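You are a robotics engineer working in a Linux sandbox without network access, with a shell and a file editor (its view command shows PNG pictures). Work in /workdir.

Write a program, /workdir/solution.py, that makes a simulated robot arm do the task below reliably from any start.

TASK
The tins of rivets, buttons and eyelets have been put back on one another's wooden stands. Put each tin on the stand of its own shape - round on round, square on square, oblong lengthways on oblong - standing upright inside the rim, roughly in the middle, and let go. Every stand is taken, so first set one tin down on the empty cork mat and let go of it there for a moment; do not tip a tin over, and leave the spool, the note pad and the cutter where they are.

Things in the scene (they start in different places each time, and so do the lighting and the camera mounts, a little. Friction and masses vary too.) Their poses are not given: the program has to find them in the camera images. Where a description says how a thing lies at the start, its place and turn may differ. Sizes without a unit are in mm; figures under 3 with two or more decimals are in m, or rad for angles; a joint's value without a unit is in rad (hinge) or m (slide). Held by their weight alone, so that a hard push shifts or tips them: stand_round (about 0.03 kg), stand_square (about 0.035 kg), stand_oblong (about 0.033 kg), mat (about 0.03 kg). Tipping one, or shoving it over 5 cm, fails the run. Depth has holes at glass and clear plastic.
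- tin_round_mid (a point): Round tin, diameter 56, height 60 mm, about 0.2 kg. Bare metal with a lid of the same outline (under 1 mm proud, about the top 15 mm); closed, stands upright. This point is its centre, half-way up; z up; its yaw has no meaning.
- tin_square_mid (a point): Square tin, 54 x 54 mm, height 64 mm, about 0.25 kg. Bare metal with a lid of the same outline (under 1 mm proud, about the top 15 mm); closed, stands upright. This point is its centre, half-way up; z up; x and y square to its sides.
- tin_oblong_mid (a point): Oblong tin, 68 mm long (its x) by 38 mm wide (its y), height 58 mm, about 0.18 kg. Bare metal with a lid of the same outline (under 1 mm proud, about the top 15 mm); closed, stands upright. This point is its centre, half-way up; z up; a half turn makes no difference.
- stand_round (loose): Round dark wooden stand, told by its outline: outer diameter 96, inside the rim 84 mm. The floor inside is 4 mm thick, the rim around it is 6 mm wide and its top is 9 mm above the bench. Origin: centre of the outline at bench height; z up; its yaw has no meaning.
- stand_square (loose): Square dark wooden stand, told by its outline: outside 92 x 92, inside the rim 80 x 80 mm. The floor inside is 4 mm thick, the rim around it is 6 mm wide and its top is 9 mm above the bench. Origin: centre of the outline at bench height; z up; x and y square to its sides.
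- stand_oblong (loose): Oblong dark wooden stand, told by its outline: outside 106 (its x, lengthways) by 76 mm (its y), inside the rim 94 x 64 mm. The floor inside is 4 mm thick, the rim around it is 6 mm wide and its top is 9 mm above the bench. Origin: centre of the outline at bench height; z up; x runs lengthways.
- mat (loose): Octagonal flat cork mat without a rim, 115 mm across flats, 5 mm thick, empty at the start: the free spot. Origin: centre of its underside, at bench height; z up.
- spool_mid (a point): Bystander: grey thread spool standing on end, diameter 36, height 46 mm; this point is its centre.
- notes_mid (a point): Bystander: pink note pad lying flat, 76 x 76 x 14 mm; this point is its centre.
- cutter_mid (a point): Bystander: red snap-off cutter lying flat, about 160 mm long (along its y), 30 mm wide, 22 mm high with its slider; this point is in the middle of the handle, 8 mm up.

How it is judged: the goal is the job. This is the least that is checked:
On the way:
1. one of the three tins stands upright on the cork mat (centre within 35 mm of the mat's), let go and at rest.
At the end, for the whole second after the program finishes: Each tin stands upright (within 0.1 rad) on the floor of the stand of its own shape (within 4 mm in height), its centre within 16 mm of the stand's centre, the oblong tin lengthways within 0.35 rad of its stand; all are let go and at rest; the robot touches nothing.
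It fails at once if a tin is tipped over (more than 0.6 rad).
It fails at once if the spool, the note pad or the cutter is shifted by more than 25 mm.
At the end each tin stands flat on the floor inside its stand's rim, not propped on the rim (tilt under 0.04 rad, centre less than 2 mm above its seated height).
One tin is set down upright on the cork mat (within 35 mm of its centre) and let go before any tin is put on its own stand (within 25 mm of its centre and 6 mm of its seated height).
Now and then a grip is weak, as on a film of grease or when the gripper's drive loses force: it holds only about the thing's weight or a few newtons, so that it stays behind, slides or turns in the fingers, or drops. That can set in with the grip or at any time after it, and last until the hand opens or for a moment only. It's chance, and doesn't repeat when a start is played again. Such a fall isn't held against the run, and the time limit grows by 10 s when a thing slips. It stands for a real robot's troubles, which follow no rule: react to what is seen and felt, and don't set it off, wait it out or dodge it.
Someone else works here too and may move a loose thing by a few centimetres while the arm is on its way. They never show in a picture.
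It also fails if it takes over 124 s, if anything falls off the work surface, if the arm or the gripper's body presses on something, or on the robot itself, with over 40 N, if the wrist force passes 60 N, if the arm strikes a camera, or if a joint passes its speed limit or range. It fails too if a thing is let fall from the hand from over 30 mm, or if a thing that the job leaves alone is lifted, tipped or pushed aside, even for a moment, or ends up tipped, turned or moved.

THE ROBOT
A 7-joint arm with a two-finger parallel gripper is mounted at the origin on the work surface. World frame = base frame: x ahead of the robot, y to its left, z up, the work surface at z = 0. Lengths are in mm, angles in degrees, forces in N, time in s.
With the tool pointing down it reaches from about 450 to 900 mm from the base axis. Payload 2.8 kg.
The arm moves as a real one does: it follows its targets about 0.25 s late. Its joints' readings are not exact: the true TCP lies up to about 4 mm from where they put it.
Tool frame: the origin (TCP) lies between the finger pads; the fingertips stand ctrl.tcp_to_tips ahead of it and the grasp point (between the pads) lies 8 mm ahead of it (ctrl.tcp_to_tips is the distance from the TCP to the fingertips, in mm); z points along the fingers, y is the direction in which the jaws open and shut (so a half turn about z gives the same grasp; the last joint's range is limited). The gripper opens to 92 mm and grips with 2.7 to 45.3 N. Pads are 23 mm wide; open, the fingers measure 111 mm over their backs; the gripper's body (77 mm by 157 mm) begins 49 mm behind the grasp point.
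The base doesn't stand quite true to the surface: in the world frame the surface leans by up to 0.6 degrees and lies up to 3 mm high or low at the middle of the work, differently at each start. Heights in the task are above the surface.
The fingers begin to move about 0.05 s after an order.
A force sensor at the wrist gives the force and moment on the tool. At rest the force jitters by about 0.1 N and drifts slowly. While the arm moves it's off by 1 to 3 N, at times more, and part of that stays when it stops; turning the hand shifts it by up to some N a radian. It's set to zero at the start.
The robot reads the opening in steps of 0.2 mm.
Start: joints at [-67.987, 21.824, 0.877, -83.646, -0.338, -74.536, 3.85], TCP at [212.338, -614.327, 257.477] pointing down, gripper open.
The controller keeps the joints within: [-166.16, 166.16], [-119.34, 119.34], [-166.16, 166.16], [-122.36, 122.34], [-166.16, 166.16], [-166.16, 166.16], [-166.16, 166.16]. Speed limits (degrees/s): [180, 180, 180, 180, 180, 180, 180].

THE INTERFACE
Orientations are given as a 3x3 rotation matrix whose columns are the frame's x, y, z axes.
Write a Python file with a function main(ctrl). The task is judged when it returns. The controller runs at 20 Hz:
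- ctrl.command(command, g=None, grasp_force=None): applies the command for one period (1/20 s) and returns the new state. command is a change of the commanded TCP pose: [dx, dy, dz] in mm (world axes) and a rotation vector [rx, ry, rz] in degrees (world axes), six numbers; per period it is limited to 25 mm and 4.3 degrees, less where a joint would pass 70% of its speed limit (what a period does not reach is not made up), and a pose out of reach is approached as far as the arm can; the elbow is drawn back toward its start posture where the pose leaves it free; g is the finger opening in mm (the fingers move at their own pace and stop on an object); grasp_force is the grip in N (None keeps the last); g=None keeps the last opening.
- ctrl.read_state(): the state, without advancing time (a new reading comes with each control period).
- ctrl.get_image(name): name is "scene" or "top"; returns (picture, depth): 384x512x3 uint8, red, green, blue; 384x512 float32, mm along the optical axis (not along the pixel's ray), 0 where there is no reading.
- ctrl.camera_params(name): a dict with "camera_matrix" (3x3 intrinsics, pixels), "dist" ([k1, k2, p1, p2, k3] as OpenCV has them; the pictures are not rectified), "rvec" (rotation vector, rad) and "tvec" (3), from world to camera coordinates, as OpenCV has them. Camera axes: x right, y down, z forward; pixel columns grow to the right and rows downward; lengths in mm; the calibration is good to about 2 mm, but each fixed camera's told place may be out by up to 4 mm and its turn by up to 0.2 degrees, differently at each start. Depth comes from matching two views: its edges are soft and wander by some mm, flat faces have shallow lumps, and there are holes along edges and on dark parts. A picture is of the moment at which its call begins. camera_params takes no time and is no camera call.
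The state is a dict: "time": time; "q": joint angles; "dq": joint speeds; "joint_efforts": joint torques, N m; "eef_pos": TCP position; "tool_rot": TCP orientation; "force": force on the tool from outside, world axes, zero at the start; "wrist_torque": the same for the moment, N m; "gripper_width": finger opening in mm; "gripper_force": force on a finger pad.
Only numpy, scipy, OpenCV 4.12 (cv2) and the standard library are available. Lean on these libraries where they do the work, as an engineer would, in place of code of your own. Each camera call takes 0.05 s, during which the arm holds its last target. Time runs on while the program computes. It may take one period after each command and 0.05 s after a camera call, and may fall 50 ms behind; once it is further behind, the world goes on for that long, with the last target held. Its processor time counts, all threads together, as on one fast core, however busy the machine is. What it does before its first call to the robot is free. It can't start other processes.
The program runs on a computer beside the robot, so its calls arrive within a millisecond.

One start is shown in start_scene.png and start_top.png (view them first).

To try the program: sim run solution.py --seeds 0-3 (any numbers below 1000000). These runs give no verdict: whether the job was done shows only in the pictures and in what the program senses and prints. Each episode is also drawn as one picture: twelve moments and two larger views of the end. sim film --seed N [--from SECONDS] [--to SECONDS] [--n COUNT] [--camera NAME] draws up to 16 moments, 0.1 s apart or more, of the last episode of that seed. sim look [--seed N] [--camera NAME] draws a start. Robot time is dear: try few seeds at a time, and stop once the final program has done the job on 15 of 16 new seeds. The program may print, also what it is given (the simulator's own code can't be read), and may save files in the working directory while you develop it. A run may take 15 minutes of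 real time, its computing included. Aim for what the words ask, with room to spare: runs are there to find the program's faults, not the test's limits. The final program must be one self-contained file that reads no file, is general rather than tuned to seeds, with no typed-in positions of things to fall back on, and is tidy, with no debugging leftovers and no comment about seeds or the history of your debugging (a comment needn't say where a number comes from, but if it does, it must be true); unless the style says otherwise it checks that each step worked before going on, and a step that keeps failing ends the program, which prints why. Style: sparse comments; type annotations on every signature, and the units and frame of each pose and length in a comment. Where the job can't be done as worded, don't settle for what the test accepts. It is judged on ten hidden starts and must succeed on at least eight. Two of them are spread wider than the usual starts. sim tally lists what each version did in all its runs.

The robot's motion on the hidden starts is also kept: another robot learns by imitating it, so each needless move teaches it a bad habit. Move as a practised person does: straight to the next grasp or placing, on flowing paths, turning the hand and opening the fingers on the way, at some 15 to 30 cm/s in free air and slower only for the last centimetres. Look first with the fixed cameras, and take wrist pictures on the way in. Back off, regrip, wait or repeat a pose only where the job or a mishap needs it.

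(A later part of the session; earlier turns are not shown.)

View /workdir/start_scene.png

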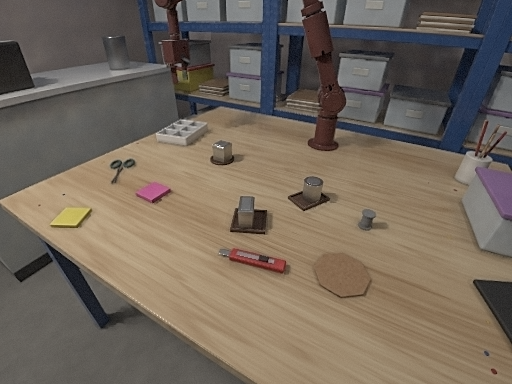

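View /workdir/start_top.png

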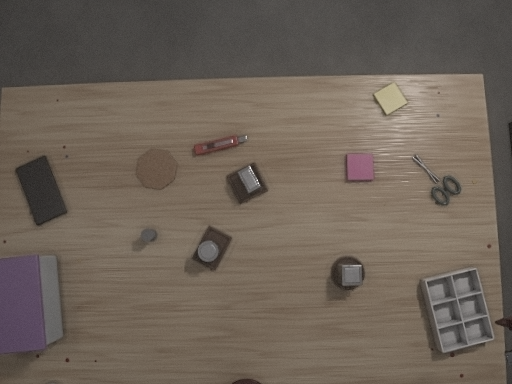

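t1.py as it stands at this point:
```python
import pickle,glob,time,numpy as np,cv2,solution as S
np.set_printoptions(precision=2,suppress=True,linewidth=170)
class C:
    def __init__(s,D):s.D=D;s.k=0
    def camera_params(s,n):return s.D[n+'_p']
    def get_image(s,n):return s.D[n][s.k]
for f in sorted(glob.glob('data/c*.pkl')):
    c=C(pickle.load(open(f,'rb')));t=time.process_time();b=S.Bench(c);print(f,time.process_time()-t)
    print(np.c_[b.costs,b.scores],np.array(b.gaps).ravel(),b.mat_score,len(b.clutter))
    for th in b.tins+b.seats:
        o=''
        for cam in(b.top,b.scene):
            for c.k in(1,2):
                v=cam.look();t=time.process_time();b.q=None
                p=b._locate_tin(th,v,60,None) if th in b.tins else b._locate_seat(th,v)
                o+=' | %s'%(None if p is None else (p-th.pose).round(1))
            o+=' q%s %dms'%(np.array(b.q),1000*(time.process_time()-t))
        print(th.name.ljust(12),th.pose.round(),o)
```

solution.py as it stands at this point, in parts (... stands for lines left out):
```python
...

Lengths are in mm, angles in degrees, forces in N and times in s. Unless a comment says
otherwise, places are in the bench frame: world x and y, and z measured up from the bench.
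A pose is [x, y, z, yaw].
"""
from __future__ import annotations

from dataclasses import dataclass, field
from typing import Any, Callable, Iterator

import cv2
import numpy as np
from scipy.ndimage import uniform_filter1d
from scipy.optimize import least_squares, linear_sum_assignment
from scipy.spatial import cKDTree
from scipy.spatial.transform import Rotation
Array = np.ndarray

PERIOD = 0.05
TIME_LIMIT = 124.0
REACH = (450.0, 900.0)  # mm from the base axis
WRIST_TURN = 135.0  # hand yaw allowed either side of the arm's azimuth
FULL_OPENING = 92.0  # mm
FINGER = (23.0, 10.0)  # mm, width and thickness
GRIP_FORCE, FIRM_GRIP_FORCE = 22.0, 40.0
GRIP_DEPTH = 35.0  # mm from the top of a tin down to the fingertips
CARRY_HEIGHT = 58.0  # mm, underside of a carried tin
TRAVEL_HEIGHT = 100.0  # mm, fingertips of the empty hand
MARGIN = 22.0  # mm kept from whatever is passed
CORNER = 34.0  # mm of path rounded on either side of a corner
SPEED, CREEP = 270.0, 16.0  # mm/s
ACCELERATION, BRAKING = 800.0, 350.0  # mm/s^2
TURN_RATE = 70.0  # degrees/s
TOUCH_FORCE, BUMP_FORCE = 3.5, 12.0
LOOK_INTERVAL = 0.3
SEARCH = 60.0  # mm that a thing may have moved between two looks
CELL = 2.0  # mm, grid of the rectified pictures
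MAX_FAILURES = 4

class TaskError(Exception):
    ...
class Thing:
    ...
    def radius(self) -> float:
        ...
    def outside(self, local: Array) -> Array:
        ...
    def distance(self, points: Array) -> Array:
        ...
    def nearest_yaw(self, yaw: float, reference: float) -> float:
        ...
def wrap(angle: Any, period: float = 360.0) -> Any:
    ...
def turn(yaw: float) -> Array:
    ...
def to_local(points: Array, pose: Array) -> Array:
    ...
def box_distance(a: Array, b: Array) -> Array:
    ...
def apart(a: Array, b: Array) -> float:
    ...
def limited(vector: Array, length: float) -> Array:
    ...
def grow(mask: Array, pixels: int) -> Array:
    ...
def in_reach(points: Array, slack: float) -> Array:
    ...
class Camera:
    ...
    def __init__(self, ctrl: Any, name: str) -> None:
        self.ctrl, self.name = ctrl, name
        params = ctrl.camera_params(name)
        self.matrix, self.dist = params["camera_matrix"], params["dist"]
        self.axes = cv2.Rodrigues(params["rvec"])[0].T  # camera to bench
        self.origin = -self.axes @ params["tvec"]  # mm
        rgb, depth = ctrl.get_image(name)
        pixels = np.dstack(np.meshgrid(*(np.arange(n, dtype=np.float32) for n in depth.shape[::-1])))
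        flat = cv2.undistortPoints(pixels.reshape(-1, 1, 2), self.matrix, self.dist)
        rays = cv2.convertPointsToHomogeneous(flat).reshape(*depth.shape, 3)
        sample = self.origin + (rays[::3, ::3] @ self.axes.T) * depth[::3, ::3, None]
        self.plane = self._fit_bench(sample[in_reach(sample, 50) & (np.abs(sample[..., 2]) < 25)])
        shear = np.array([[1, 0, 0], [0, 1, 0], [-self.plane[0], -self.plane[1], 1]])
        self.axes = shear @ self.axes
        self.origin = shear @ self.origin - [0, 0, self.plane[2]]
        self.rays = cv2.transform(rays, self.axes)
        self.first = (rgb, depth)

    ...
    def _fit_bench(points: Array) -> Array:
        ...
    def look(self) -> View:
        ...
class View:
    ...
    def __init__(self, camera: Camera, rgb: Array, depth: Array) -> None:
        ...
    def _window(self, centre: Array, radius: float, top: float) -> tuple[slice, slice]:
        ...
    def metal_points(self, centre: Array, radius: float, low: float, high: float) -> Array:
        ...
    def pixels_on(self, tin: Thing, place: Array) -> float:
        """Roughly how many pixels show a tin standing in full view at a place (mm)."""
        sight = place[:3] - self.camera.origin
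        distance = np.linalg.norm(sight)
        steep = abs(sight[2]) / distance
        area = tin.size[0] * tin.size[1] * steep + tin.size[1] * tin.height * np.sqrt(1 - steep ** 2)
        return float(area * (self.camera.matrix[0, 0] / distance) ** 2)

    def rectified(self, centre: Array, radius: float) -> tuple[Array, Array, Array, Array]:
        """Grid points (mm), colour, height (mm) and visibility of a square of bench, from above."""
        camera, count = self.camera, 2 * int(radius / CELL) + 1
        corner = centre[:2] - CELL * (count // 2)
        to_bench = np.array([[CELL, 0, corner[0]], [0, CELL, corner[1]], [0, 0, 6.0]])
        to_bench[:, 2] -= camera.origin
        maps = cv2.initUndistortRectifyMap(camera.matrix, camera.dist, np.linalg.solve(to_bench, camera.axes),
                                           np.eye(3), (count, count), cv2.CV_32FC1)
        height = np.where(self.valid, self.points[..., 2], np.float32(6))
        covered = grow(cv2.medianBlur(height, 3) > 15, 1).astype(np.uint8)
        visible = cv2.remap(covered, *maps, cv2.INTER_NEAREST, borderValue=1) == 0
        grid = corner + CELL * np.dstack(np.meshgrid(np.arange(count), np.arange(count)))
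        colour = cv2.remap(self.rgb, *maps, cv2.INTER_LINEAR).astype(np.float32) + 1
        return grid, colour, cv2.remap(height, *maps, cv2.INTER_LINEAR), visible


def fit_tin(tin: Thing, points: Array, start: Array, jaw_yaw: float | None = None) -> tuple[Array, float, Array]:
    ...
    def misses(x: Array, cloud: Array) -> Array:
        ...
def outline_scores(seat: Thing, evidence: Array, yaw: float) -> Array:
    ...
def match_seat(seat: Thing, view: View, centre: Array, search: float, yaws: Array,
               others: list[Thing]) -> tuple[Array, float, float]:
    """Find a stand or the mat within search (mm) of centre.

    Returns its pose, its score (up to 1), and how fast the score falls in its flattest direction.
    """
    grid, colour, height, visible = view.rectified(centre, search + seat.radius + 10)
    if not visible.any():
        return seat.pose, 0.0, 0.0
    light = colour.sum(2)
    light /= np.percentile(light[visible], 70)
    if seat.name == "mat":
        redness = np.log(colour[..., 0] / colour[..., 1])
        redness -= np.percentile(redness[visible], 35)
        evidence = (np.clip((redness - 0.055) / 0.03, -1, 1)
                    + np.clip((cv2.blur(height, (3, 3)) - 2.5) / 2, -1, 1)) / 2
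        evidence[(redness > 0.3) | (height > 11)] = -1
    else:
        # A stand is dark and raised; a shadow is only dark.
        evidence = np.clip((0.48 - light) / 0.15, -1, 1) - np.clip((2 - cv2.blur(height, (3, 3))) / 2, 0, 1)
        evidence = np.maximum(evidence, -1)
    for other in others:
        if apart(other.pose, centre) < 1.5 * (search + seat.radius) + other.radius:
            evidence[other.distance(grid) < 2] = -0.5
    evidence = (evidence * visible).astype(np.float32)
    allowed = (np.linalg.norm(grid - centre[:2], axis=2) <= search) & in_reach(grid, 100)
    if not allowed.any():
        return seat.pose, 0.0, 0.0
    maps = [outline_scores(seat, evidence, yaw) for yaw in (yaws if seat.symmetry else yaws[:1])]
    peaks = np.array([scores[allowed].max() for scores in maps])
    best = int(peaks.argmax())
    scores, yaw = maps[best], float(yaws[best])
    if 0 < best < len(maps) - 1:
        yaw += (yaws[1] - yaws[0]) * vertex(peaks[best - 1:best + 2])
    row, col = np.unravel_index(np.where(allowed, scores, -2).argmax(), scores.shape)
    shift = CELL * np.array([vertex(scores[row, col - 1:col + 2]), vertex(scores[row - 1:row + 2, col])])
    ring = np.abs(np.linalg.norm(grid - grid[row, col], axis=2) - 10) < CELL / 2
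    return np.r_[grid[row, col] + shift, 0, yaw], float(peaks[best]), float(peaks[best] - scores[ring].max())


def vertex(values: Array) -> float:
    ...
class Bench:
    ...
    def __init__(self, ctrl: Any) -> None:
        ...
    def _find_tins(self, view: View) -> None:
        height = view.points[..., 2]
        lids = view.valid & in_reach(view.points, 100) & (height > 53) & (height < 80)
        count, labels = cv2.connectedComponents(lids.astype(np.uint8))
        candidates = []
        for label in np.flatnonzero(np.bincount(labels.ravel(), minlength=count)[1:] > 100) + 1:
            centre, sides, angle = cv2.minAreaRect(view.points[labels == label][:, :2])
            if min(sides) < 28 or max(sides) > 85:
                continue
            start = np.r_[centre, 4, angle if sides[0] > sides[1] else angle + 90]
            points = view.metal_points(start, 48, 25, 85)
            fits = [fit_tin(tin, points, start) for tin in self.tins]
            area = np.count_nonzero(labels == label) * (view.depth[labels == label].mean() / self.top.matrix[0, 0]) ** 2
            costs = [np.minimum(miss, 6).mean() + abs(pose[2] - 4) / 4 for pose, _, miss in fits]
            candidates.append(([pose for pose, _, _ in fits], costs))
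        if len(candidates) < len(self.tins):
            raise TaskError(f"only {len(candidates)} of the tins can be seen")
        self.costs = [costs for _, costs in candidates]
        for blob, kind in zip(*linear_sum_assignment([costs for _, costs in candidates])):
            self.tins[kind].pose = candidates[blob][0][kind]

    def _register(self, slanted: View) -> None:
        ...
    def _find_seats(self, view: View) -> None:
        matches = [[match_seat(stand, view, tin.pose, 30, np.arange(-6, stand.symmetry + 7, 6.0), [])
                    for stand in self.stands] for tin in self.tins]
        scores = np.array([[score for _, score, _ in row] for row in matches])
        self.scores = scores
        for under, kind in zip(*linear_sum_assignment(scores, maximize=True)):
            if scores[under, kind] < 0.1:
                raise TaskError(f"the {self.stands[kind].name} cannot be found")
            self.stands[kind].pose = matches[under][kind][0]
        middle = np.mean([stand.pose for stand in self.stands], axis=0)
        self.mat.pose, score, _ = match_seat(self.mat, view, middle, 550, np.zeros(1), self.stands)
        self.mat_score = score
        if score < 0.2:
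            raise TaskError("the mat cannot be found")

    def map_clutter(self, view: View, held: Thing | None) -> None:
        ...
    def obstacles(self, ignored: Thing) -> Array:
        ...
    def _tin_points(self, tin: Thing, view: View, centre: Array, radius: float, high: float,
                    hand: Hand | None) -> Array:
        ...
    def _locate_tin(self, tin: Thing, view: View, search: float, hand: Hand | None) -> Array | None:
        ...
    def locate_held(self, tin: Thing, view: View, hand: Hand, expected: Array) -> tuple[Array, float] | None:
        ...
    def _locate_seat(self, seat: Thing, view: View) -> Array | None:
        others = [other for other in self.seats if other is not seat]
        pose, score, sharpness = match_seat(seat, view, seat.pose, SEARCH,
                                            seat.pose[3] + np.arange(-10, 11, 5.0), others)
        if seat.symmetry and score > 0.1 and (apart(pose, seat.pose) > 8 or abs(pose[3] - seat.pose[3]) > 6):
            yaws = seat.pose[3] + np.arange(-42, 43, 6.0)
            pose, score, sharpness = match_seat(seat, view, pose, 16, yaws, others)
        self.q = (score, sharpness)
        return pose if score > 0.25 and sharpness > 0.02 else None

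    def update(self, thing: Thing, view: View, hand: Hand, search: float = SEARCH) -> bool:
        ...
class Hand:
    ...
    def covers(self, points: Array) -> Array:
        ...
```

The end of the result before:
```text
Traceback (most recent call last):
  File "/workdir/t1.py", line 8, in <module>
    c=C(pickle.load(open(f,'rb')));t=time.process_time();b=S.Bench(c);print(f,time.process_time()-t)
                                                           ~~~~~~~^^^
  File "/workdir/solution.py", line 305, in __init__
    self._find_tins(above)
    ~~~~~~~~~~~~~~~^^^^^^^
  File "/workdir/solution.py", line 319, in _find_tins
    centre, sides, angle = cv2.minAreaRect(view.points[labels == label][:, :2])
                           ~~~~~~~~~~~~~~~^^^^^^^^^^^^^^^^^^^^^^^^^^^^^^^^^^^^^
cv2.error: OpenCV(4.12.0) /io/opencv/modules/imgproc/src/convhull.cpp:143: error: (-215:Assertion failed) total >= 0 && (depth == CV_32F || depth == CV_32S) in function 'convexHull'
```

```bash
cd /workdir; sed -i 's/self.rays = cv2.transform(rays, self.axes)/self.rays = (rays @ self.axes.T).astype(np.float32)/' solution.py; python3 -c "
import pickle,glob;D=pickle.load(open(glob.glob('data/c0*')[0],'rb'));print(D['top'][0][1].dtype)"; OMP_NUM_THREADS=1 python3 t1.py
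```

```text
float32
Traceback (most recent call last):
  File "/workdir/t1.py", line 8, in <module>
    c=C(pickle.load(open(f,'rb')));t=time.process_time();b=S.Bench(c);print(f,time.process_time()-t)
                                                           ~~~~~~~^^^
  File "/workdir/solution.py", line 305, in __init__
    self._find_tins(above)
    ~~~~~~~~~~~~~~~^^^^^^^
  File "/workdir/solution.py", line 319, in _find_tins
    centre, sides, angle = cv2.minAreaRect(view.points[labels == label][:, :2])
                           ~~~~~~~~~~~~~~~^^^^^^^^^^^^^^^^^^^^^^^^^^^^^^^^^^^^^
cv2.error: OpenCV(4.12.0) /io/opencv/modules/imgproc/src/convhull.cpp:143: error: (-215:Assertion failed) total >= 0 && (depth == CV_32F || depth == CV_32S) in function 'convexHull'
```

```bash
cd /workdir; grep -n "self.rays" solution.py; python3 - <<'E'
import pickle,glob,numpy as np,cv2,solution as S
D=pickle.load(open(glob.glob('data/c0*')[0],'rb'))
class C:
    def camera_params(s,n):return D[n+'_p']
    def get_image(s,n):return D[n][0]
c=S.Camera(C(),'top');v=c.look();print(c.plane,c.rays.dtype,v.depth.dtype,v.points.dtype,v.points.shape)
E
```

```text
135:        self.rays = (rays @ self.axes.T).astype(np.float32)
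[-1.43436601e-04  6.50192401e-03  3.88153146e+00] float32 float32 float32 (384, 512, 3)
```

```bash
cd /workdir; sed -i 's/cv2.minAreaRect(view.points\[labels == label\]\[:, :2\])/cv2.minAreaRect(view.points[labels == label][:, :2].copy())/' solution.py;  OMP_NUM_THREADS=1 python3 t1.py
```

```text
data/c0_871.pkl 0.662449082
[[ 3.46  1.98  4.35  0.18  0.14  0.33]
 [ 1.84  2.77  3.17  0.21  0.04 -0.01]
 [ 3.51  4.02  2.07  0.2   0.27  0.14]] [-7.21 -2.58 -6.37  0.11 -7.03 -5.65] 0.7971835136413574 1735
round tin    [545. 172.   5.   3.]  | [-0.6  0.3  0.3  0. ] | [-0.4 -0.4 -0.3  0. ] q[0.9  0.88] 4ms | [-0.2 -0.6  0.1  0. ] | [-0.2  0.3  0.   0. ] q[0.73 1.  ] 5ms
square tin   [ 585. -206.    5.  141.]  | [-0.4  0.5  0.2  2.3] | [-0.5  0.9  0.4  1.5] q[1.1  0.89] 5ms | [-0.3  3.2  0.3  3.7] | [0.2 2.6 0.6 4. ] q[0.78 1.  ] 8ms
oblong tin   [ 463. -317.    3.   12.]  | [0.6 0.2 0.5 1.7] | [0.4 0.8 0.2 1.2] q[1.33 0.85] 25ms | [-0.1 -3.   1.9 -2.3] | [ 0.  -2.7  1.8 -0.8] q[1.02 1.  ] 4ms
round stand  [ 585. -204.    0.   -6.]  | None | None q[0.2  0.13] 7ms | None | None q[0.16 0.08] 8ms
square stand [ 464. -329.    0.   13.]  | [ 0.  -0.1  0.   0.2] | [-0.   0.1  0.   0.3] q[0.27 0.14] 18ms | None | None q[0.15 0.06] 18ms
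oblong stand [549. 169.   0. 151.]  | [0.  0.3 0.  0.5] | [-0.   0.1  0.   0.5] q[0.34 0.16] 15ms | [3.9 1.3 0.  0.2] | [3.9 1.3 0.  0.2] q[0.27 0.06] 14ms
mat          [575. -51.   0.   0.]  | [  0.   -0.3   0.  -10. ] | [ -0.1   0.5   0.  -10. ] q[0.58 0.09] 7ms | [  5.2   2.5   0.  -10. ] | [  4.7   2.1   0.  -10. ] q[0.7 0.1] 7ms
data/c1_870.pkl 0.537589568
[[ 2.17  2.85  3.61  0.07  0.06  0.25]
 [ 2.8   3.6   1.9   0.16  0.01 -0.05]
 [ 3.74  2.22  4.63  0.25  0.31  0.16]] [ 2.64 -6.67 -2.07 -2.41  0.06 -7.25] 0.8732448220252991 1494
round tin    [687. -79.   5. 139.]  | [ 0.8  0.4 -0.8 -0. ] | [ 0.8 -0.  -0.1  0. ] q[0.86 0.89] 3ms | [ 2.4 -0.7 -0.5 -0. ] | [ 2.3 -0.6 -0.6 -0. ] q[0.67 1.  ] 4ms
square tin   [ 538. -271.    6.  127.]  | [-0.9  0.6 -0.8  0.2] | [-0.8 -0.3 -0.7 -1.2] q[1.08 0.88] 3ms | [-0.3  0.5  0.1  3.7] | [-0.2  0.6 -0.5  3.1] q[0.76 1.  ] 5ms
oblong tin   [553.   4.   5. 176.]  | [-1.  -0.6  0.3  1.9] | [-1.3 -0.8 -0.5  0.2] q[1.22 0.88] 3ms | [-0.6 -1.8  0.3 -1. ] | [-0.5 -2.  -0.2  0.7] q[0.93 1.  ] 4ms
round stand  [ 540. -273.    0.   -6.]  | None | None q[0.18 0.13] 5ms | [  5.    2.6   0.  -10. ] | [  4.9   2.3   0.  -10. ] q[0.41 0.12] 5ms
square stand [553.   8.   0.  -6.]  | [-0.1 -0.   0.   0.2] | [-0.   0.   0.  -0.1] q[0.3  0.13] 14ms | [ 4.8 -0.7  0.   1.7] | [ 4.8 -0.6  0.   1.8] q[0.4  0.09] 14ms
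oblong stand [694. -78.   0.   2.]  | [-0.2 -0.   0.   0.1] | [-0.2  0.   0.   0.2] q[0.26 0.14] 15ms | [ 5.2  1.2  0.  -0.2] | [ 5.1  1.2  0.  -0.2] q[0.45 0.07] 15ms
mat          [480. 266.   0.   0.]  | [  0.4  -0.7   0.  -10. ] | [  0.7  -0.1   0.  -10. ] q[0.89 0.13] 6ms | [  5.5  -0.7   0.  -10. ] | [  5.7  -1.2   0.  -10. ] q[0.91 0.11] 6ms
data/c2_872.pkl 0.529683211
[[ 2.04  2.89  3.08  0.14  0.12  0.23]
 [ 3.57  1.86  4.3   0.17  0.04 -0.01]
 [ 2.93  3.7   2.21  0.29  0.33  0.21]] [-5.74  0.32 -5.4   1.57 -7.4   1.72] 0.8396713733673096 1718
round tin    [652. 211.   5.  35.]  | [ 0.4 -0.1 -0.1  0. ] | [ 0.6  0.8 -0.6 -0. ] q[0.84 0.89] 3ms | [ 0.4 -1.3 -0.2  0. ] | [ 0.3 -0.7 -0.3  0. ] q[0.75 1.  ] 3ms
square tin   [ 663. -199.    4.    5.]  | [-0.   1.3 -0.2 88.8] | [ 0.4  0.4  0.2 -1.1] q[1.09 0.91] 3ms | [1.1 0.1 0.9 0.6] | [ 1.2 -0.4  0.7  1.4] q[0.94 1.  ] 4ms
oblong tin   [530.  25.   6. 153.]  | [ 0.1  0.6 -1.3 -0.5] | [ 0.4  0.6 -1.   1.8] q[1.22 0.91] 3ms | [-0.9  0.7 -0.6 -0.5] | [-1.1  0.8 -1.1 -1.9] q[1.06 1.  ] 3ms
round stand  [ 662. -199.    0.   -6.]  | None | None q[0.18 0.12] 5ms | [  3.    2.6   0.  -10. ] | [  2.9   2.6   0.  -10. ] q[0.29 0.09] 6ms
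square stand [528.  21.   0.  65.]  | [ 0.1 -0.   0.  -0.2] | [-0.1  0.   0.  -0.2] q[0.33 0.14] 13ms | [ 3.9  2.6  0.  -0.1] | [ 3.9  2.6  0.  -0.1] q[0.34 0.06] 14ms
oblong stand [655. 208.   0. 160.]  | [0.1 0.3 0.  0.2] | [0.1 0.3 0.  0.1] q[0.26 0.14] 14ms | [3.1 1.3 0.  0.2] | [3.1 1.4 0.  0.2] q[0.4  0.08] 14ms
mat          [ 469. -197.    0.    0.]  | [ -0.6  -0.3   0.  -10. ] | [ -0.   -0.2   0.  -10. ] q[0.77 0.12] 7ms | [  3.3   1.2   0.  -10. ] | [  3.    1.5   0.  -10. ] q[0.89 0.09] 7ms
data/c3_874.pkl 0.6149172600000004
[[ 2.23  2.6   3.46  0.08  0.03  0.19]
 [ 3.65  2.19  4.77  0.17  0.02 -0.02]
 [ 2.94  3.74  2.1   0.21  0.21  0.13]] [ 0.4   4.63 -0.33  3.65  2.67  3.16] 0.9004210233688354 2024
round tin    [605. 128.   6.  46.]  | [ 0.7  2.6 -1.1  0. ] | [-0.2  2.7 -1.2  0. ] q[0.87 0.88] 11ms | [-0.4  0.8 -1.3  0. ] | [-0.7  1.4 -1.4  0. ] q[0.66 1.  ] 4ms
square tin   [557. -36.   5.   9.]  | [ 0.1 -1.1 -0.5  0.4] | [ 0.2 -0.6 -0.5 -0.3] q[1.09 0.9 ] 4ms | [-1.5 -0.1 -0.7  0.4] | [-1.4 -0.3 -0.5 -0.1] q[0.74 1.  ] 7ms
oblong tin   [438.  17.   5. 160.]  | [0.6 0.7 0.4 0.8] | [0.6 0.2 0.1 2.3] q[1.23 0.9 ] 6ms | [ 1.1 -0.2  0.   1.2] | [ 1.  -0.8  0.2  0.7] q[0.95 1.  ] 3ms
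round stand  [555. -37.   0.  -6.]  | None | None q[0.17 0.14] 7ms | None | None q[0.17 0.07] 7ms
square stand [437.  10.   0.  71.]  | None | None q[0.23 0.12] 18ms | None | None q[0.23 0.03] 16ms
oblong stand [600. 128.   0.   1.]  | None | None q[0.22 0.12] 17ms | None | None q[0.24 0.06] 16ms
mat          [ 451. -290.    0.    0.]  | [ -0.1   0.8   0.  -10. ] | [ -0.1   0.7   0.  -10. ] q[0.72 0.09] 9ms | [  5.1   3.8   0.  -10. ] | [  5.1   3.7   0.  -10. ] q[0.78 0.07] 7ms
```

```bash
cd /workdir; python3 - <<'E'
s=open('solution.py').read()
s=s.replace('''    def rectified(self, centre: Array, radius: float) -> tuple[Array, Array, Array, Array]:
        """Grid points (mm), colour, height (mm) and visibility of a square of bench, from above."""''','''    def rectified(self, centre: Array, radius: float, level: float) -> tuple[Array, Array, Array, Array]:
        """Grid points (mm), colour, height (mm) and visibility of a square lying level mm above the bench."""''')
s=s.replace("[0, 0, 6.0]])","[0, 0, level]])").replace("np.float32(6))","np.float32(level))")
s=s.replace('''    grid, colour, height, visible = view.rectified(centre, search + seat.radius + 10)
''','''    level = seat.height / 2 if seat.name == "mat" else RIM_HEIGHT / 2
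    grid, colour, height, visible = view.rectified(centre, search + seat.radius + 10, level)
''')
s=s.replace("GRIP_FORCE, FIRM","RIM_HEIGHT = 9.0  # mm\nGRIP_FORCE, FIRM")
s=s.replace("TURN_RATE = 70.0","TURN_RATE = 60.0")
s=s.replace('''        self.scores = scores
        for under, kind in zip(*linear_sum_assignment(scores, maximize=True)):
''','''        areas = [np.prod(stand.size) * (1 if stand.symmetry else np.pi / 4) for stand in self.stands]
        self.scores = scores * areas / 8000
        for under, kind in zip(*linear_sum_assignment(scores * areas, maximize=True)):
''')
s=s.replace('''            area = np.count_nonzero(labels == label) * (view.depth[labels == label].mean() / self.top.matrix[0, 0]) ** 2
''','')
s=s.replace("return pose if score > 0.25 and sharpness > 0.02 else None","return pose if score > 0.15 and sharpness > 0.035 else None")
s=s.replace("from dataclasses","from collections import deque\nfrom dataclasses").replace(", Callable, Iterator",", Callable")
s+='''

# ---------------------------------------------------------------- moving

class Mishap(Exception):
    """A step went wrong in a way that can be put right."""


class Arm:
    """Drives the fingertips' midpoint, with the hand pointing down."""

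    def __init__(self, ctrl: Any, plane: Array) -> None:
        self.ctrl, self.plane = ctrl, plane
        state = ctrl.read_state()
        self.target = np.zeros(4)  # pose last ordered
        self.target = self.pose
        self._rotation = Rotation.from_matrix(state["tool_rot"])
        self._recent: deque[Array] = deque(maxlen=12)
        self._forces: deque[Array] = deque([state["force"]], maxlen=12)

    @property
    def state(self) -> dict[str, Any]:
        return self.ctrl.read_state()

    @property
    def pose(self) -> Array:
        """Where the joint readings put the fingertips."""
        state = self.state
        axes = state["tool_rot"]
        x, y, z = state["eef_pos"] + self.ctrl.tcp_to_tips * axes[:, 2]
        yaw = self.target[3] + wrap(np.degrees(np.arctan2(axes[1, 0], axes[0, 0])) - self.target[3])
        return np.array([x, y, z - self.plane @ [x, y, 1], yaw])

    @property
    def push(self) -> Array:
        """The force (world axes) that has come on within the last half second or so."""
        return self.state["force"] - np.median(self._forces, axis=0)

    def step(self, pose: Array, opening: float | None = None, force: float | None = None) -> None:
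        """Order a pose, and optionally an opening (mm) and a grip, for one period."""
        self._forces.append(self.state["force"])
        self._make_up_shortfall()
        shift = limited(pose[:3] - self.target[:3], 24.0)
        wanted = Rotation.from_euler("xz", [180, pose[3]], degrees=True)
        spin = limited((wanted * self._rotation.inv()).as_rotvec(degrees=True), 4.2)
        self._rotation = Rotation.from_rotvec(spin, degrees=True) * self._rotation
        self.target = self.target + np.r_[shift, spin[2]]
        self._recent.append(self.target)
        self.ctrl.command(np.r_[shift + [0, 0, self.plane[:2] @ shift[:2]], spin], opening, force)

    def _make_up_shortfall(self) -> None:
        """The controller drops what a period does not reach; this shows once the hand is over its goal."""
        if len(self._recent) < self._recent.maxlen or np.ptp(self._recent, axis=0)[[0, 1, 3]].max() > 2:
            return
        error = (self.pose - self.target) * [1, 1, 0, 1]
        if np.abs(error).max() > 4:
            self.target = self.target + error
            self._rotation = Rotation.from_euler("z", error[3], degrees=True) * self._rotation
            self._recent.clear()


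def choose_route(start: Array, goal: Array, obstacles: Array, radius: float, height: float) -> tuple[Array, float]:
    """A gently bowed track (x, y in mm) and the height (mm) at which a load of some radius clears all on it."""
    length = apart(start, goal)
    along = np.linspace(0, 1, int(length / 8) + 2)[:, None]
    chord = goal[:2] - start[:2]
    side = np.array([-chord[1], chord[0]])
    inner = min(REACH[0], np.hypot(*start[:2]), np.hypot(*goal[:2])) - 5
    tall = obstacles[obstacles[:, 2] + MARGIN > height]
    tree = cKDTree(tall[:, :2])
    routes = []
    for bow in np.linspace(-0.36, 0.36, 25):
        track = start[:2] + along * chord + 4 * along * (1 - along) * bow * side
        passed = sum(tree.query_ball_point(track, radius + MARGIN), [])
        level = tall[passed, 2].max() + MARGIN if passed else height
        reach = np.hypot(*track.T)
        beyond = max(inner - reach.min(), reach.max() - (REACH[1] - 30), 0)
        cost = np.linalg.norm(np.diff(track, axis=0), axis=1).sum() + 3 * (level - height) + 20 * beyond
        routes.append((cost, track, level))
    return min(routes, key=lambda route: route[0])[1:]


class Path:
    """A timed arch with rounded corners: up to a level, along a track, and down on to the goal."""

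    def __init__(self, start: Array, goal: Array, track: Array, level: float, speeds: tuple[float, float]) -> None:
        """Poses start and goal; track and level in mm; speeds (mm/s) at the start and at the goal."""
        self.goal = goal
        rise = max(level - start[2], 0)
        heights = np.linspace(start[2] + rise, level, len(track))
        corners = np.vstack([start[:3], np.c_[track, heights], goal[:3]])
        if apart(start, goal) < 6:
            corners, rise, level = corners[[0, -1]], 0, goal[2]
        run = self._run(corners)
        even = np.linspace(0, run[-1], int(run[-1]) + 3)
        points = np.column_stack([np.interp(even, run, column) for column in corners.T])
        half = min(int(CORNER), len(points) - 1)
        padded = np.pad(points, ((half, half), (0, 0)), mode="reflect", reflect_type="odd")
        points = uniform_filter1d(padded, 2 * half + 1, axis=0)[half:-half]
        clear = 0.6 * rise, run[-1] - 0.6 * (level - goal[2])
        phase = np.clip((even - clear[0]) / max(clear[1] - clear[0], 1e-6), 0, 1)
        self.poses = np.c_[points, start[3] + (goal[3] - start[3]) * phase ** 2 * (3 - 2 * phase)]

        run = self._run(points) + 1e-6 * np.arange(len(points))
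        curvature = np.linalg.norm(np.gradient(np.gradient(points, run, axis=0), run, axis=0), axis=1)
        turning = np.abs(np.gradient(self.poses[:, 3], run))
        squared = np.minimum(np.minimum(SPEED, TURN_RATE / (turning + 1e-9)) ** 2, ACCELERATION / (curvature + 1e-9))
        squared[[0, -1]] = np.square(speeds)
        squared = np.minimum.accumulate(squared - 2 * ACCELERATION * run) + 2 * ACCELERATION * run
        squared = np.minimum.accumulate((squared + 2 * BRAKING * run)[::-1])[::-1] - 2 * BRAKING * run
        self.speeds = np.sqrt(np.maximum(squared, 1))
        self.times = np.r_[0, np.cumsum(2 * np.diff(run) / (self.speeds[1:] + self.speeds[:-1]))]

    @staticmethod
    def _run(points: Array) -> Array:
        return np.r_[0, np.cumsum(np.linalg.norm(np.diff(points, axis=0), axis=1))]

    def pose_at(self, time: float) -> Array:
        return np.array([np.interp(time, self.times, column) for column in self.poses.T])

    def speed_at(self, time: float) -> float:
        return float(np.interp(time, self.times, self.speeds))


# ---------------------------------------------------------------- the job

@dataclass
class Hold:
    """How a tin sits in the jaws."""

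    tin: Thing
    yaw: float  # of the tin, less that of the hand
    width: float  # mm between the pads
    hang: float  # mm from the fingertips down to the tin's underside
    swing: float = 0.0  # about the jaw axis

    @property
    def length(self) -> float:
        """The tin's size (mm) along the tool's x axis."""
        return self.tin.size[int(abs(wrap(self.yaw, 180)) > 45)]

    @property
    def lowest(self) -> float:
        """mm from the fingertips down to the tin's lowest edge."""
        angle = np.radians(abs(self.swing))
        return self.hang + (self.tin.height * (np.cos(angle) - 1) + self.length * np.sin(angle)) / 2


class Job:
    def __init__(self, ctrl: Any) -> None:
        self.bench = Bench(ctrl)
        self.arm = Arm(ctrl, self.bench.plane * [1, 1, 0] + [0, 0, self._bench_level()])
        self.mat_used = False
        self.hold: Hold | None = None
        # Where the cameras put the hand less where its joints do (x, y), and the held tin's
        # offset along the tool's x axis, all in mm; a Kalman filter tells them apart.
        self.offsets = np.zeros(3)
        self.doubt = np.diag([16.0, 16.0, 0.0])

    def _bench_level(self) -> float:
        """The bench plane's constant term (world z, mm), kept within the 3 mm that it can be out."""
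        plane = self.bench.plane
        middle = plane @ np.r_[np.mean([seat.pose[:2] for seat in self.bench.seats], axis=0), 1]
        return float(plane[2] - middle + np.clip(middle / 2, -3, 3))

    @property
    def hand(self) -> Hand:
        """The hand as the cameras would place it."""
        return Hand(self.arm.pose + np.r_[self.offsets[:2], 0, 0], self.arm.state["gripper_width"])

    def run(self) -> None:
        failures = 0
        while True:
            moves = self.plan_moves()
            if not moves:
                self.withdraw()
                self.check_all()
                moves = self.plan_moves()
                if not moves:
                    return
            tin, seat = moves[0]
            try:
                place_yaw = self.pick(tin, seat)
                self.place(seat, place_yaw)
                failures = 0
            except Mishap as mishap:
                print(f"{tin.name} to {seat.name}: {mishap}")
                failures += 1
                if failures >= MAX_FAILURES or self.arm.state["time"] > TIME_LIMIT:
                    raise TaskError(f"the {tin.name} keeps failing to reach the {seat.name}") from mishap
                self.recover(tin)

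    # ------------------------------------------------------------ deciding

    def seated(self, tin: Thing, seat: Thing) -> bool:
        if seat is self.bench.mat:
            return apart(tin.pose, seat.pose) < 24
        askew = abs(seat.nearest_yaw(tin.pose[3], seat.pose[3]) - seat.pose[3])
        return apart(tin.pose, seat.pose) < 9 and askew < 13

    def plan_moves(self) -> list[tuple[Thing, Thing]]:
        """The shortest series of (tin, seat) moves that finishes the job."""
        bench = self.bench

        def finish(hand: Array, places: dict[Thing, Array], pending: list[Thing],
                   mat_used: bool, parked: bool) -> tuple[float, list[tuple[Thing, Thing]]]:
            best = (np.inf if pending else 0.0, [])
            for tin in pending:
                for seat in [bench.own_stand[tin]] * mat_used + [bench.mat] * (not parked):
                    if any(apart(place, seat.pose) < tin.radius + other.radius + 12
                           for other, place in places.items() if other is not tin):
                        continue
                    rest = [other for other in pending if other is not tin or seat is bench.mat]
                    cost, moves = finish(seat.pose, {**places, tin: seat.pose}, rest, True, parked or seat is bench.mat)
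                    cost += 400 + apart(hand, places[tin]) + apart(places[tin], seat.pose)
                    if cost < best[0]:
                        best = (cost, [(tin, seat), *moves])
            return best

        waiting = [tin for tin in bench.tins if not self.seated(tin, bench.own_stand[tin])]
        total, series = finish(self.arm.target, {tin: tin.pose for tin in bench.tins}, waiting, self.mat_used, False)
        if np.isinf(total):
            raise TaskError("the tins block every free seat")
        return series

    def choose_yaws(self, tin: Thing, seat: Thing) -> tuple[float, float]:
        """Hand yaws for the grasp and the placing: little turning, with room for the fingers."""
        now = self.arm.target[3]
        obstacles = self.bench.obstacles(tin)
        obstacles = obstacles[obstacles[:, 2] > tin.height - GRIP_DEPTH - 2]

        def yaws(thing: Thing, step: float) -> Array:
            azimuth = np.degrees(np.arctan2(thing.pose[1], thing.pose[0]))
            options = (thing.pose[3] if step > 15 else now) + step * np.arange(-40, 41)
            return options[np.abs(options - azimuth) <= WRIST_TURN]

        def crowding(place: Array, options: Array) -> Array:
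            near = obstacles[np.hypot(*(obstacles[:, :2] - place[:2]).T) < 110]
            local = np.abs([to_local(near, np.r_[place[:3], yaw]) for yaw in options])
            gap = box_distance(local[..., 0] - FINGER[0] / 2, local[..., 1] - FULL_OPENING / 2 - FINGER[1])
            return 25 * (16 - gap.min(axis=1, initial=16))

        grasps = yaws(tin, 90 if tin.symmetry else 15)
        aligned = tin.symmetry and seat.symmetry
        places = yaws(seat, 90) if aligned else grasps[0] + 15 * np.arange(-24, 25)
        places = places[np.abs(places - np.degrees(np.arctan2(seat.pose[1], seat.pose[0]))) <= WRIST_TURN]
        in_hand = tin.pose[3] - grasps[:, None]
        cost = (0.7 * np.abs(grasps - now) + crowding(tin.pose, grasps))[:, None] + crowding(seat.pose, places)
        cost += np.abs(places - grasps[:, None]) + 150 * (tin.symmetry == 180) * (np.abs(wrap(in_hand, 180)) > 45)
        if aligned:
            cost[np.abs(wrap(places + in_hand - seat.pose[3], seat.symmetry)) > 45] = np.inf
        grasp, place = np.unravel_index(cost.argmin(), cost.shape)
        return float(grasps[grasp]), float(places[place])

    # ------------------------------------------------------------ looking

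    def look(self, camera: Camera, things: list[Thing]) -> bool:
        """Update some things, and any held tin, from a new picture; says whether the first was found."""
        hand = self.hand
        view = camera.look()
        if self.hold and camera is self.bench.scene:
            self.watch_hold(view, hand)
        return [self.bench.update(thing, view, hand) for thing in things][0]

    def watch_hold(self, view: View, hand: Hand) -> None:
        hold = self.hold
        forward = turn(hand.pose[3])[:, 0]
        expected = hand.pose + np.r_[self.offsets[2] * forward, -hold.hang, hold.yaw]
        hold.tin.pose = expected
        seen = self.bench.locate_held(hold.tin, view, hand, expected)
        if seen is None:
            return
        pose, swing = seen
        sensitivity = np.c_[np.eye(2), forward]
        self.doubt += np.diag([0.2, 0.2, 2.0])
        gain = self.doubt @ sensitivity.T @ np.linalg.inv(sensitivity @ self.doubt @ sensitivity.T + 6 * np.eye(2))
        self.offsets += gain @ (pose[:2] - expected[:2])
        self.doubt -= gain @ sensitivity @ self.doubt
        slide = expected[2] - pose[2]
        if abs(slide) > 4:
            hold.hang += slide
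        if abs(swing - hold.swing) > 7:
            hold.swing = swing

    def check_all(self) -> None:
        """Confirm where every tin and stand is, with whichever camera sees it."""
        bench, hand = self.bench, self.hand
        views = [bench.top.look(), bench.scene.look()]
        for thing in bench.tins + bench.seats:
            found = [bench.update(thing, view, hand) for view in views]
            if thing in bench.tins and not any(found):
                if not any(bench.update(thing, view, hand, 2.5 * SEARCH) for view in views):
                    raise TaskError(f"the {thing.name} is not to be seen standing upright")

    # ------------------------------------------------------------ acting

    def travel(self, goal: Callable[[], Array], route: Callable[[Array], tuple[Array, float]],
               watched: list[Thing], end_speed: float, opening: float | None = None) -> None:
        """Follow an arch to a goal pose that may move, watching things (the goal's first) on the way."""
        arm, bench = self.arm, self.bench
        path = Path(arm.target, goal(), *route(goal()), (0.0, end_speed))
        clock, next_look, trim, camera = 0.0, LOOK_INTERVAL, np.zeros(4), bench.scene
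        last_seen = -np.inf
        while clock < path.times[-1]:
            change = goal() - path.goal
            if apart(change, trim) > 8 or abs(change[2] - trim[2]) > 8 or abs(change[3] - trim[3]) > 10:
                path = Path(arm.target, goal(), *route(goal()), (path.speed_at(clock), end_speed))
                next_look, last_seen = next_look - clock, last_seen - clock
                clock, trim, change = 0.0, np.zeros(4), np.zeros(4)
            trim += limited(0.4 * (change - trim), 2.0)
            clock += PERIOD
            looking = next_look <= clock < path.times[-1] - 0.1
            # The target is held during a picture, so it is set for the middle of both periods.
            pose = path.pose_at(clock + looking * PERIOD / 2) + trim * min(clock / path.times[-1] * 2, 1)
            arm.step(pose, opening if arm.pose[2] > TRAVEL_HEIGHT - 25 else None)
            self.feel()
            if looking:
                if self.look(camera, watched):
                    last_seen = clock
                    camera = bench.scene
                else:
                    camera = bench.top if camera is bench.scene else bench.scene
                clock += PERIOD
                next_look = clock + LOOK_INTERVAL * (2 if path.times[-1] - clock > 2.2 and not self.hold else 1) - PERIOD
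            if 0.7 < path.times[-1] - clock < 0.7 + 2 * PERIOD and clock > 1 and clock - last_seen > 1.5:
                raise Mishap(f"the {watched[0].name} is not where it was")

    def feel(self) -> None:
        if np.linalg.norm(self.arm.push) > BUMP_FORCE:
            raise Mishap("the hand bumped into something")
        if self.hold and self.arm.state["gripper_width"] < self.hold.width - 8:
            raise Mishap("the tin slipped out of the fingers")

    def wait(self, done: Callable[[], bool], timeout: float, opening: float | None = None,
             force: float | None = None) -> bool:
        for _ in range(round(timeout / PERIOD)):
            self.arm.step(self.arm.target, opening, force)
            if done():
                return True
        return False

    def pick(self, tin: Thing, seat: Thing) -> float:
        """Grip a tin that is bound for a seat; returns the hand yaw for placing it."""
        arm, bench = self.arm, self.bench
        grasp_yaw, place_yaw = self.choose_yaws(tin, seat)
        in_hand = 90 * round((tin.pose[3] - grasp_yaw) / 90) if tin.symmetry else 0
        width = tin.size[int(in_hand % 180 == 0)]

        def goal() -> Array:
            return np.r_[tin.pose[:2] - self.offsets[:2], self.floor(tin) + tin.height - GRIP_DEPTH,
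                         tin.pose[3] - in_hand if tin.symmetry else grasp_yaw]

        def route(end: Array) -> tuple[Array, float]:
            return choose_route(arm.target, end, bench.obstacles(tin), FULL_OPENING / 2 + FINGER[1], TRAVEL_HEIGHT)

        def arrived() -> bool:
            self.feel()
            return arm.pose[2] - arm.target[2] < 4

        self.travel(goal, route, [tin, seat], 0.0, min(width + 44, FULL_OPENING))
        self.look(bench.scene, [tin])
        if apart(goal(), arm.target) > 9:
            raise Mishap("the tin has moved")
        self.wait(arrived, 0.6)
        arm.step(arm.target, 0.0, GRIP_FORCE)
        bench.map_clutter(bench.top.look(), None)
        self.wait(lambda: arm.state["gripper_force"] > 1 and arm.state["gripper_width"] < width + 2.5, 0.8)
        if abs(arm.state["gripper_width"] - width) > 3.5:
            raise Mishap(f"the fingers closed to {arm.state['gripper_width']:.0f} mm")
        self.hold = Hold(tin, in_hand, width, arm.pose[2] - self.floor(tin))
        self.offsets[2] = (tin.pose[:2] - self.hand.pose[:2]) @ turn(arm.pose[3])[:, 0]
        self.doubt[2] = self.doubt[:, 2] = [0, 0, 9.0]
        return place_yaw

    def floor(self, tin: Thing) -> float:
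        """Height (mm) of what a tin stands on."""
        return max([seat.height for seat in self.bench.seats if seat.distance(tin.pose) < 0], default=0.0)

    def place(self, seat: Thing, yaw: float) -> None:
        """Carry the held tin to a seat, set it down by touch and let go."""
        arm, bench, hold = self.arm, self.bench, self.hold
        tin = hold.tin

        def goal() -> Array:
            hand_yaw = seat.nearest_yaw(seat.pose[3] - hold.yaw, yaw) if tin.symmetry else yaw
            # A swung tin settles about its lowest edge.
            ahead = self.offsets[2] + tin.height / 2 * np.sin(np.radians(hold.swing))
            return np.r_[seat.pose[:2] - self.offsets[:2] - ahead * turn(hand_yaw)[:, 0],
                         seat.height + hold.lowest + 2, hand_yaw]

        def route(end: Array) -> tuple[Array, float]:
            radius = max(tin.radius, hold.width / 2 + FINGER[1])
            track, level = choose_route(arm.target, end, bench.obstacles(tin), radius, CARRY_HEIGHT)
            return track, level + max(hold.lowest, tin.height - GRIP_DEPTH)

        self.travel(goal, route, [seat], CREEP)
        deepest = goal()[2] - 9
        while arm.push[2] < TOUCH_FORCE and arm.pose[2] > deepest and arm.target[2] > deepest - 8:
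            arm.step(arm.target - [0, 0, CREEP * PERIOD, 0])
        self.release()
        if not (self.look(bench.scene, [tin, seat]) or self.look(bench.top, [tin, seat])):
            raise Mishap("the tin cannot be seen on its seat")
        if not self.seated(tin, seat):
            raise Mishap("the tin stands off its place")
        self.mat_used |= seat is bench.mat

    def release(self) -> None:
        """Take the load off the arm and open the fingers."""
        arm, hold, hand = self.arm, self.hold, self.hand
        hold.tin.pose = hand.pose + np.r_[self.offsets[2] * turn(hand.pose[3])[:, 0], -hold.hang, hold.yaw]
        self.hold = None
        arm.step(np.r_[arm.target[:2], max(arm.pose[2] - 1, arm.target[2]), arm.target[3]])
        if not self.wait(lambda: arm.state["gripper_width"] > hold.width + 10, 1.0, min(hold.width + 32, FULL_OPENING)):
            raise TaskError("the fingers do not open")

    def rise(self, height: float) -> None:
        """Lift the fingertips straight up to a height (mm)."""
        arm = self.arm
        if arm.target[2] < height - 3:
            goal = np.r_[arm.target[:2], height, arm.target[3]]
            path = Path(arm.target, goal, np.array([goal[:2]] * 2), height, (0.0, 0.0))
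            for clock in np.arange(PERIOD, path.times[-1] + PERIOD, PERIOD):
                arm.step(path.pose_at(clock))
        self.wait(lambda: arm.pose[2] > height - 10, 0.5)

    def withdraw(self) -> None:
        self.rise(TRAVEL_HEIGHT + 20)

    def recover(self, tin: Thing) -> None:
        """Get the hand empty and clear, and find out how things stand."""
        arm, hold = self.arm, self.hold
        if hold and arm.state["gripper_width"] > hold.width - 8:
            arm.step(arm.pose)
            self.release()
        elif hold:
            tin.pose[:2] = self.hand.pose[:2]
            self.hold = None
        arm.step(arm.target, FULL_OPENING)
        self.rise(TRAVEL_HEIGHT)
        self.wait(lambda: False, 0.3)
        self.check_all()
        self.mat_used |= any(self.seated(other, self.bench.mat) for other in self.bench.tins)


def main(ctrl: Any) -> None:
    cv2.setNumThreads(1)
    try:
        Job(ctrl).run()
    except TaskError as error:
        print(f"Stopped: {error}")
    else:
        print("Every tin stands on its own stand.")
'''
open('solution.py','w').write(s)
E
OMP_NUM_THREADS=1 python3 t1.py | grep -v " tin " | cut -c1-190
cat > dbg_tail.py <<'E'


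# ======== dev instrumentation
import pickle as _pk, os as _os, time as _tm
np.set_printoptions(precision=1,suppress=True,linewidth=200)
_L=[];_IM=[];_ST=[]
class _C:
    def __init__(s,c): s.c=c;s.tcp_to_tips=c.tcp_to_tips;s.read_state=c.read_state;s.camera_params=c.camera_params;s.job=None;s.n=0
    def command(s,c,g=None,f=None):
        g,f=_inject(s,g,f)
        r=s.c.command(c,g,f);_ST.append((np.array(c),g,r));return r
    def get_image(s,n):
        st=s.c.read_state();r=s.c.get_image(n);_IM.append((n,st,r));return r
def _inject(s,g,f): return g,f
def _log(*a): _L.append('%.2f '%_CT.read_state()['time']+' '.join(str(x) for x in a))
_u=Bench.update
def _up(s,th,v,h,search=SEARCH):
    p=th.pose.copy();s.q=None;r=_u(s,th,v,h,search);_log('  see',v.camera.name,th.name,r,th.pose,th.pose-p,None if s.q is None else '%.2f %.2f'%s.q)
    if apart(p,th.pose)>7: print(_L[-1])
    return r
Bench.update=_up
_h=Bench.locate_held
def _lh(s,t,v,h,e):
    s.q=None;r=_h(s,t,v,h,e);_log('  held',h.pose,None if r is None else (r[0]-e,round(r[1],1)),None if s.q is None else '%.2f %.2f'%s.q,_CT.job.offsets)
    if r is None or abs(r[0][2]-e[2])>4 or abs(r[1])>7: print(_L[-1])
    return r
Bench.locate_held=_lh
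def _w(name):
    f=getattr(Job,name)
    def g(s,*a):
        _CT.job=s;_log(name,[getattr(x,'name',x) for x in a],s.arm.pose);r=f(s,*a)
        if name=='place':
            tin=min(s.bench.tins,key=lambda t:apart(t.pose,a[0].pose));_log('placed',tin.name,'on',a[0].name,tin.pose-a[0].pose,'offs',s.offsets);print(_L[-1])
        return r
    setattr(Job,name,g)
for _n in('pick','place','release','recover','check_all'):_w(_n)
_main=main
def main(ctrl):
    global _CT
    _CT=_C(ctrl)
    try:_main(_CT)
    finally:
        b=_CT.job.bench if _CT.job else None
        if b: print('final',[(t.pose-b.own_stand[t].pose)[:2].round(1).tolist()+[round(float(wrap(t.pose[3]-b.own_stand[t].pose[3],t.symmetry)),1) if t.symmetry else 0] for t in b.tins])
        k='%d_%d'%(_tm.time()%100000,_os.getpid());print('log',k)
        open('/workdir/runs/%s.txt'%k,'w').write('\n'.join(_L))
        _pk.dump((_IM,_ST,{n:ctrl.camera_params(n) for n in('top','scene')}),open('/workdir/runs/%s.pkl'%k,'wb'))
E
mkdir -p runs; df -h /workdir|tail -1; cat solution.py dbg_tail.py > dbg.py; sim run dbg.py --seeds 0
```

```text
data/c0_871.pkl 0.5364027710000001
[[ 3.46  1.98  4.35  0.17  0.15  0.34]
 [ 1.84  2.77  3.17  0.19  0.04 -0.01]
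 [ 3.51  4.02  2.07  0.18  0.28  0.15]] [-7.21 -2.58 -6.37  0.11 -7.03 -5.65] 0.8000943064689636 1735
round stand  [ 585. -204.    0.   -6.]  | [  0.2  -0.1   0.  -10. ] | [  0.2  -0.    0.  -10. ] q[0.21 0.13] 6ms | [  1.3   2.2   0.  -10. ] | [  1.3   2.4   0.  -10. ] q[0.17 0.08] 6ms
square stand [ 464. -330.    0.   13.]  | [ 0.  -0.1  0.   0.2] | [-0.   0.1  0.   0.3] q[0.27 0.14] 14ms | [3.1 1.4 0.  2.4] | None q[0.15 0.05] 14ms
oblong stand [549. 169.   0. 151.]  | [-0.   0.3  0.   0.5] | [-0.1  0.1  0.   0.5] q[0.34 0.16] 13ms | [2.2 0.8 0.  0.1] | [2.3 0.8 0.  0.1] q[0.27 0.07] 14ms
mat          [575. -51.   0.   0.]  | [  0.1  -0.3   0.  -10. ] | [ -0.2   0.5   0.  -10. ] q[0.59 0.09] 6ms | [  1.4   0.5   0.  -10. ] | [  0.8  -0.1   0.  -10. ] q[0.74 0.1 ] 7ms
data/c1_870.pkl 0.5088033489999999
[[ 2.17  2.85  3.61  0.07  0.07  0.25]
 [ 2.8   3.6   1.9   0.15  0.01 -0.05]
 [ 3.74  2.22  4.63  0.23  0.33  0.16]] [ 2.64 -6.67 -2.07 -2.41  0.06 -7.25] 0.8783280849456787 1494
round stand  [ 540. -273.    0.   -6.]  | [  0.1  -0.1   0.  -10. ] | [  0.   -0.1   0.  -10. ] q[0.18 0.14] 5ms | [  3.5   1.3   0.  -10. ] | [  3.5   1.4   0.  -10. ] q[0.42 0.1 ] 5ms
square stand [553.   8.   0.  -6.]  | [-0.1  0.   0.   0.1] | [ 0.   0.   0.  -0.1] q[0.31 0.13] 15ms | [ 3.2 -1.4  0.   1.5] | [ 3.2 -1.3  0.   1.9] q[0.4  0.08] 14ms
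oblong stand [694. -78.   0.   1.]  | [-0.2  0.   0.   0.2] | [-0.2  0.   0.   0.3] q[0.27 0.14] 14ms | [ 3.7 -0.   0.  -0. ] | [ 3.6  0.1  0.  -0.1] q[0.46 0.08] 14ms
mat          [480. 267.   0.   0.]  | [  0.4  -0.8   0.  -10. ] | [  0.7  -0.1   0.  -10. ] q[0.89 0.12] 8ms | [  0.9  -1.1   0.  -10. ] | [  0.8  -1.6   0.  -10. ] q[0.92 0.11] 7ms
data/c2_872.pkl 0.5128594209999999
[[ 2.04  2.89  3.08  0.13  0.13  0.24]
 [ 3.57  1.86  4.3   0.16  0.05 -0.  ]
 [ 2.93  3.7   2.21  0.26  0.35  0.21]] [-5.74  0.32 -5.4   1.57 -7.4   1.72] 0.8459216356277466 1718
round stand  [ 662. -199.    0.   -6.]  | [  0.1   0.2   0.  -10. ] | [  0.1   0.1   0.  -10. ] q[0.19 0.12] 5ms | [  1.6   2.    0.  -10. ] | [  1.6   2.    0.  -10. ] q[0.3  0.08] 5ms
square stand [528.  21.   0.  65.]  | [ 0.1 -0.   0.  -0.2] | [-0.1  0.   0.  -0.2] q[0.33 0.14] 15ms | [2.2 1.9 0.  0. ] | [ 2.2  1.8  0.  -0.1] q[0.34 0.06] 15ms
oblong stand [655. 208.   0. 160.]  | [0.  0.2 0.  0. ] | [0.1 0.2 0.  0. ] q[0.26 0.14] 18ms | [1.6 0.8 0.  0.1] | [ 1.6  0.9  0.  -0.1] q[0.4  0.08] 21ms
mat          [ 469. -197.    0.    0.]  | [ -0.6  -0.3   0.  -10. ] | [  0.   -0.2   0.  -10. ] q[0.78 0.12] 10ms | [ -1.7  -1.8   0.  -10. ] | [ -1.8  -1.6   0.  -10. ] q[0.89 0.09] 8ms
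data/c3_874.pkl 0.6254109880000001
[[ 2.23  2.6   3.46  0.07  0.04  0.19]
 [ 3.65  2.19  4.77  0.16  0.02 -0.02]
 [ 2.94  3.74  2.1   0.19  0.23  0.13]] [ 0.4   4.63 -0.33  3.65  2.67  3.16] 0.9057208895683289 2024
round stand  [555. -37.   0.  -6.]  | [  0.   -0.3   0.  -10. ] | [ -0.   -0.3   0.  -10. ] q[0.17 0.14] 9ms | [  2.7   1.4   0.  -10. ] | [  2.8   1.3   0.  -10. ] q[0.16 0.06] 8ms
square stand [437.  10.   0.  71.]  | [-0.2 -0.2  0.  -0.3] | [-0.3 -0.1  0.  -0.4] q[0.24 0.12] 17ms | None | None q[0.22 0.03] 18ms
oblong stand [600. 128.   0.   2.]  | [0.1 0.5 0.  0. ] | [0.1 0.3 0.  0.4] q[0.22 0.12] 22ms | [ 3.9 -0.4  0.   0.2] | [ 3.9 -0.4  0.   0.3] q[0.24 0.06] 22ms
mat          [ 451. -291.    0.    0.]  | [ -0.2   0.9   0.  -10. ] | [ -0.2   0.7   0.  -10. ] q[0.73 0.09] 8ms | [  0.3   0.6   0.  -10. ] | [  0.3   0.5   0.  -10. ] q[0.78 0.08] 8ms
/dev/vda        252G  1.6G   80G   2% /
seed 0: stopped at 25.65 s: the program stopped with an error, or used up its computing time (25.65 s, 0.4 s of it while the program computed)
  peaks (forces smoothed over 0.04 s; joint_speed as a share of its limit): {'wrist_N': 9.18, 'joint_speed': 0.43}
  printed:
    Traceback (most recent call last):
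      File "/workdir/dbg.py", line 968, in main
        _pk.dump((_IM,_ST,{n:ctrl.camera_params(n) for n in('top','scene')}),open('/workdir/runs/%s.pkl'%k,'wb'))
        ~~~~~~~~^^^^^^^^^^^^^^^^^^^^^^^^^^^^^^^^^^^^^^^^^^^^^^^^^^^^^^^^^^^^^^^^^^^^^^^^^^^^^^^^^^^^^^^^^^^^^^^^^
    OSError: [Errno 27] File too large
    3.60   held [ 456.1 -318.    30.3  -78.8] (array([-2.3,  0.4, -6.1,  0. ]), 0.3) 0.45 0.99 [0.  0.  0.5]
    5.10   held [561.2 -67.8  83.4 -77.8] None None [-2.5  0.1 -0.1]
    6.45 placed oblong tin on mat [ 1.7 -1.6  1.3 12.8] offs [-2.5  0.1 -0.1]
    9.10   held [ 583.6 -202.9   35.6  -36.2] (array([-0.2,  0.9, -4.8,  0. ]), -3.5) 0.25 1.00 [-2.5  0.1 -2.1]
    11.45 placed square tin on square stand [ 1.2 -0.3  1.6 89.6] offs [-2.2  0.1 -0.9]
    15.35   held [543.3 170.   32.  -77.2] None None [-2.2  0.1 -1.5]
    15.95   held [510.3 119.5  83.4 -77. ] (array([-1. ,  0.5, -5.2,  0. ]), -1.7) 0.24 1.00 [-2.2  0.1 -1.5]
    16.55   held [469.9 -28.7  89.3 -76.9] (array([-0.4,  0.3,  7.7,  0. ]), 3.5) 0.24 1.00 [-2.4  0.2 -1.8]
    16.85   held [ 494.  -102.7   88.4  -77. ] (array([-0.5, -0.3, -8. ,  0. ]), 3.9) 0.21 1.00 [-2.4  0.2 -2. ]
    18.65 placed round tin on round stand [  2.4  -0.6   1.4 -71.2] offs [-2.4  0.2 -2. ]
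    22.00   held [576.5 -52.6  31.4  12.4] (array([-1.1,  0.2, -5.9,  0. ]), -2.2) 0.40 1.00 [-2.4  0.2 -0.8]
    24.55 placed oblong tin on oblong stand [   0.9   -1.3    0.9 -179.8] offs [-2.4  0.  -0.5]
    Every tin stands on its own stand.
    final [[2.2, -0.3, 0], [2.3, 1.1, -1.6], [0.9, -1.4, -0.4]]
    log 15447_3125
seed 0 drawn, picture: /workdir/pics/film_6_0.png
1 run
```

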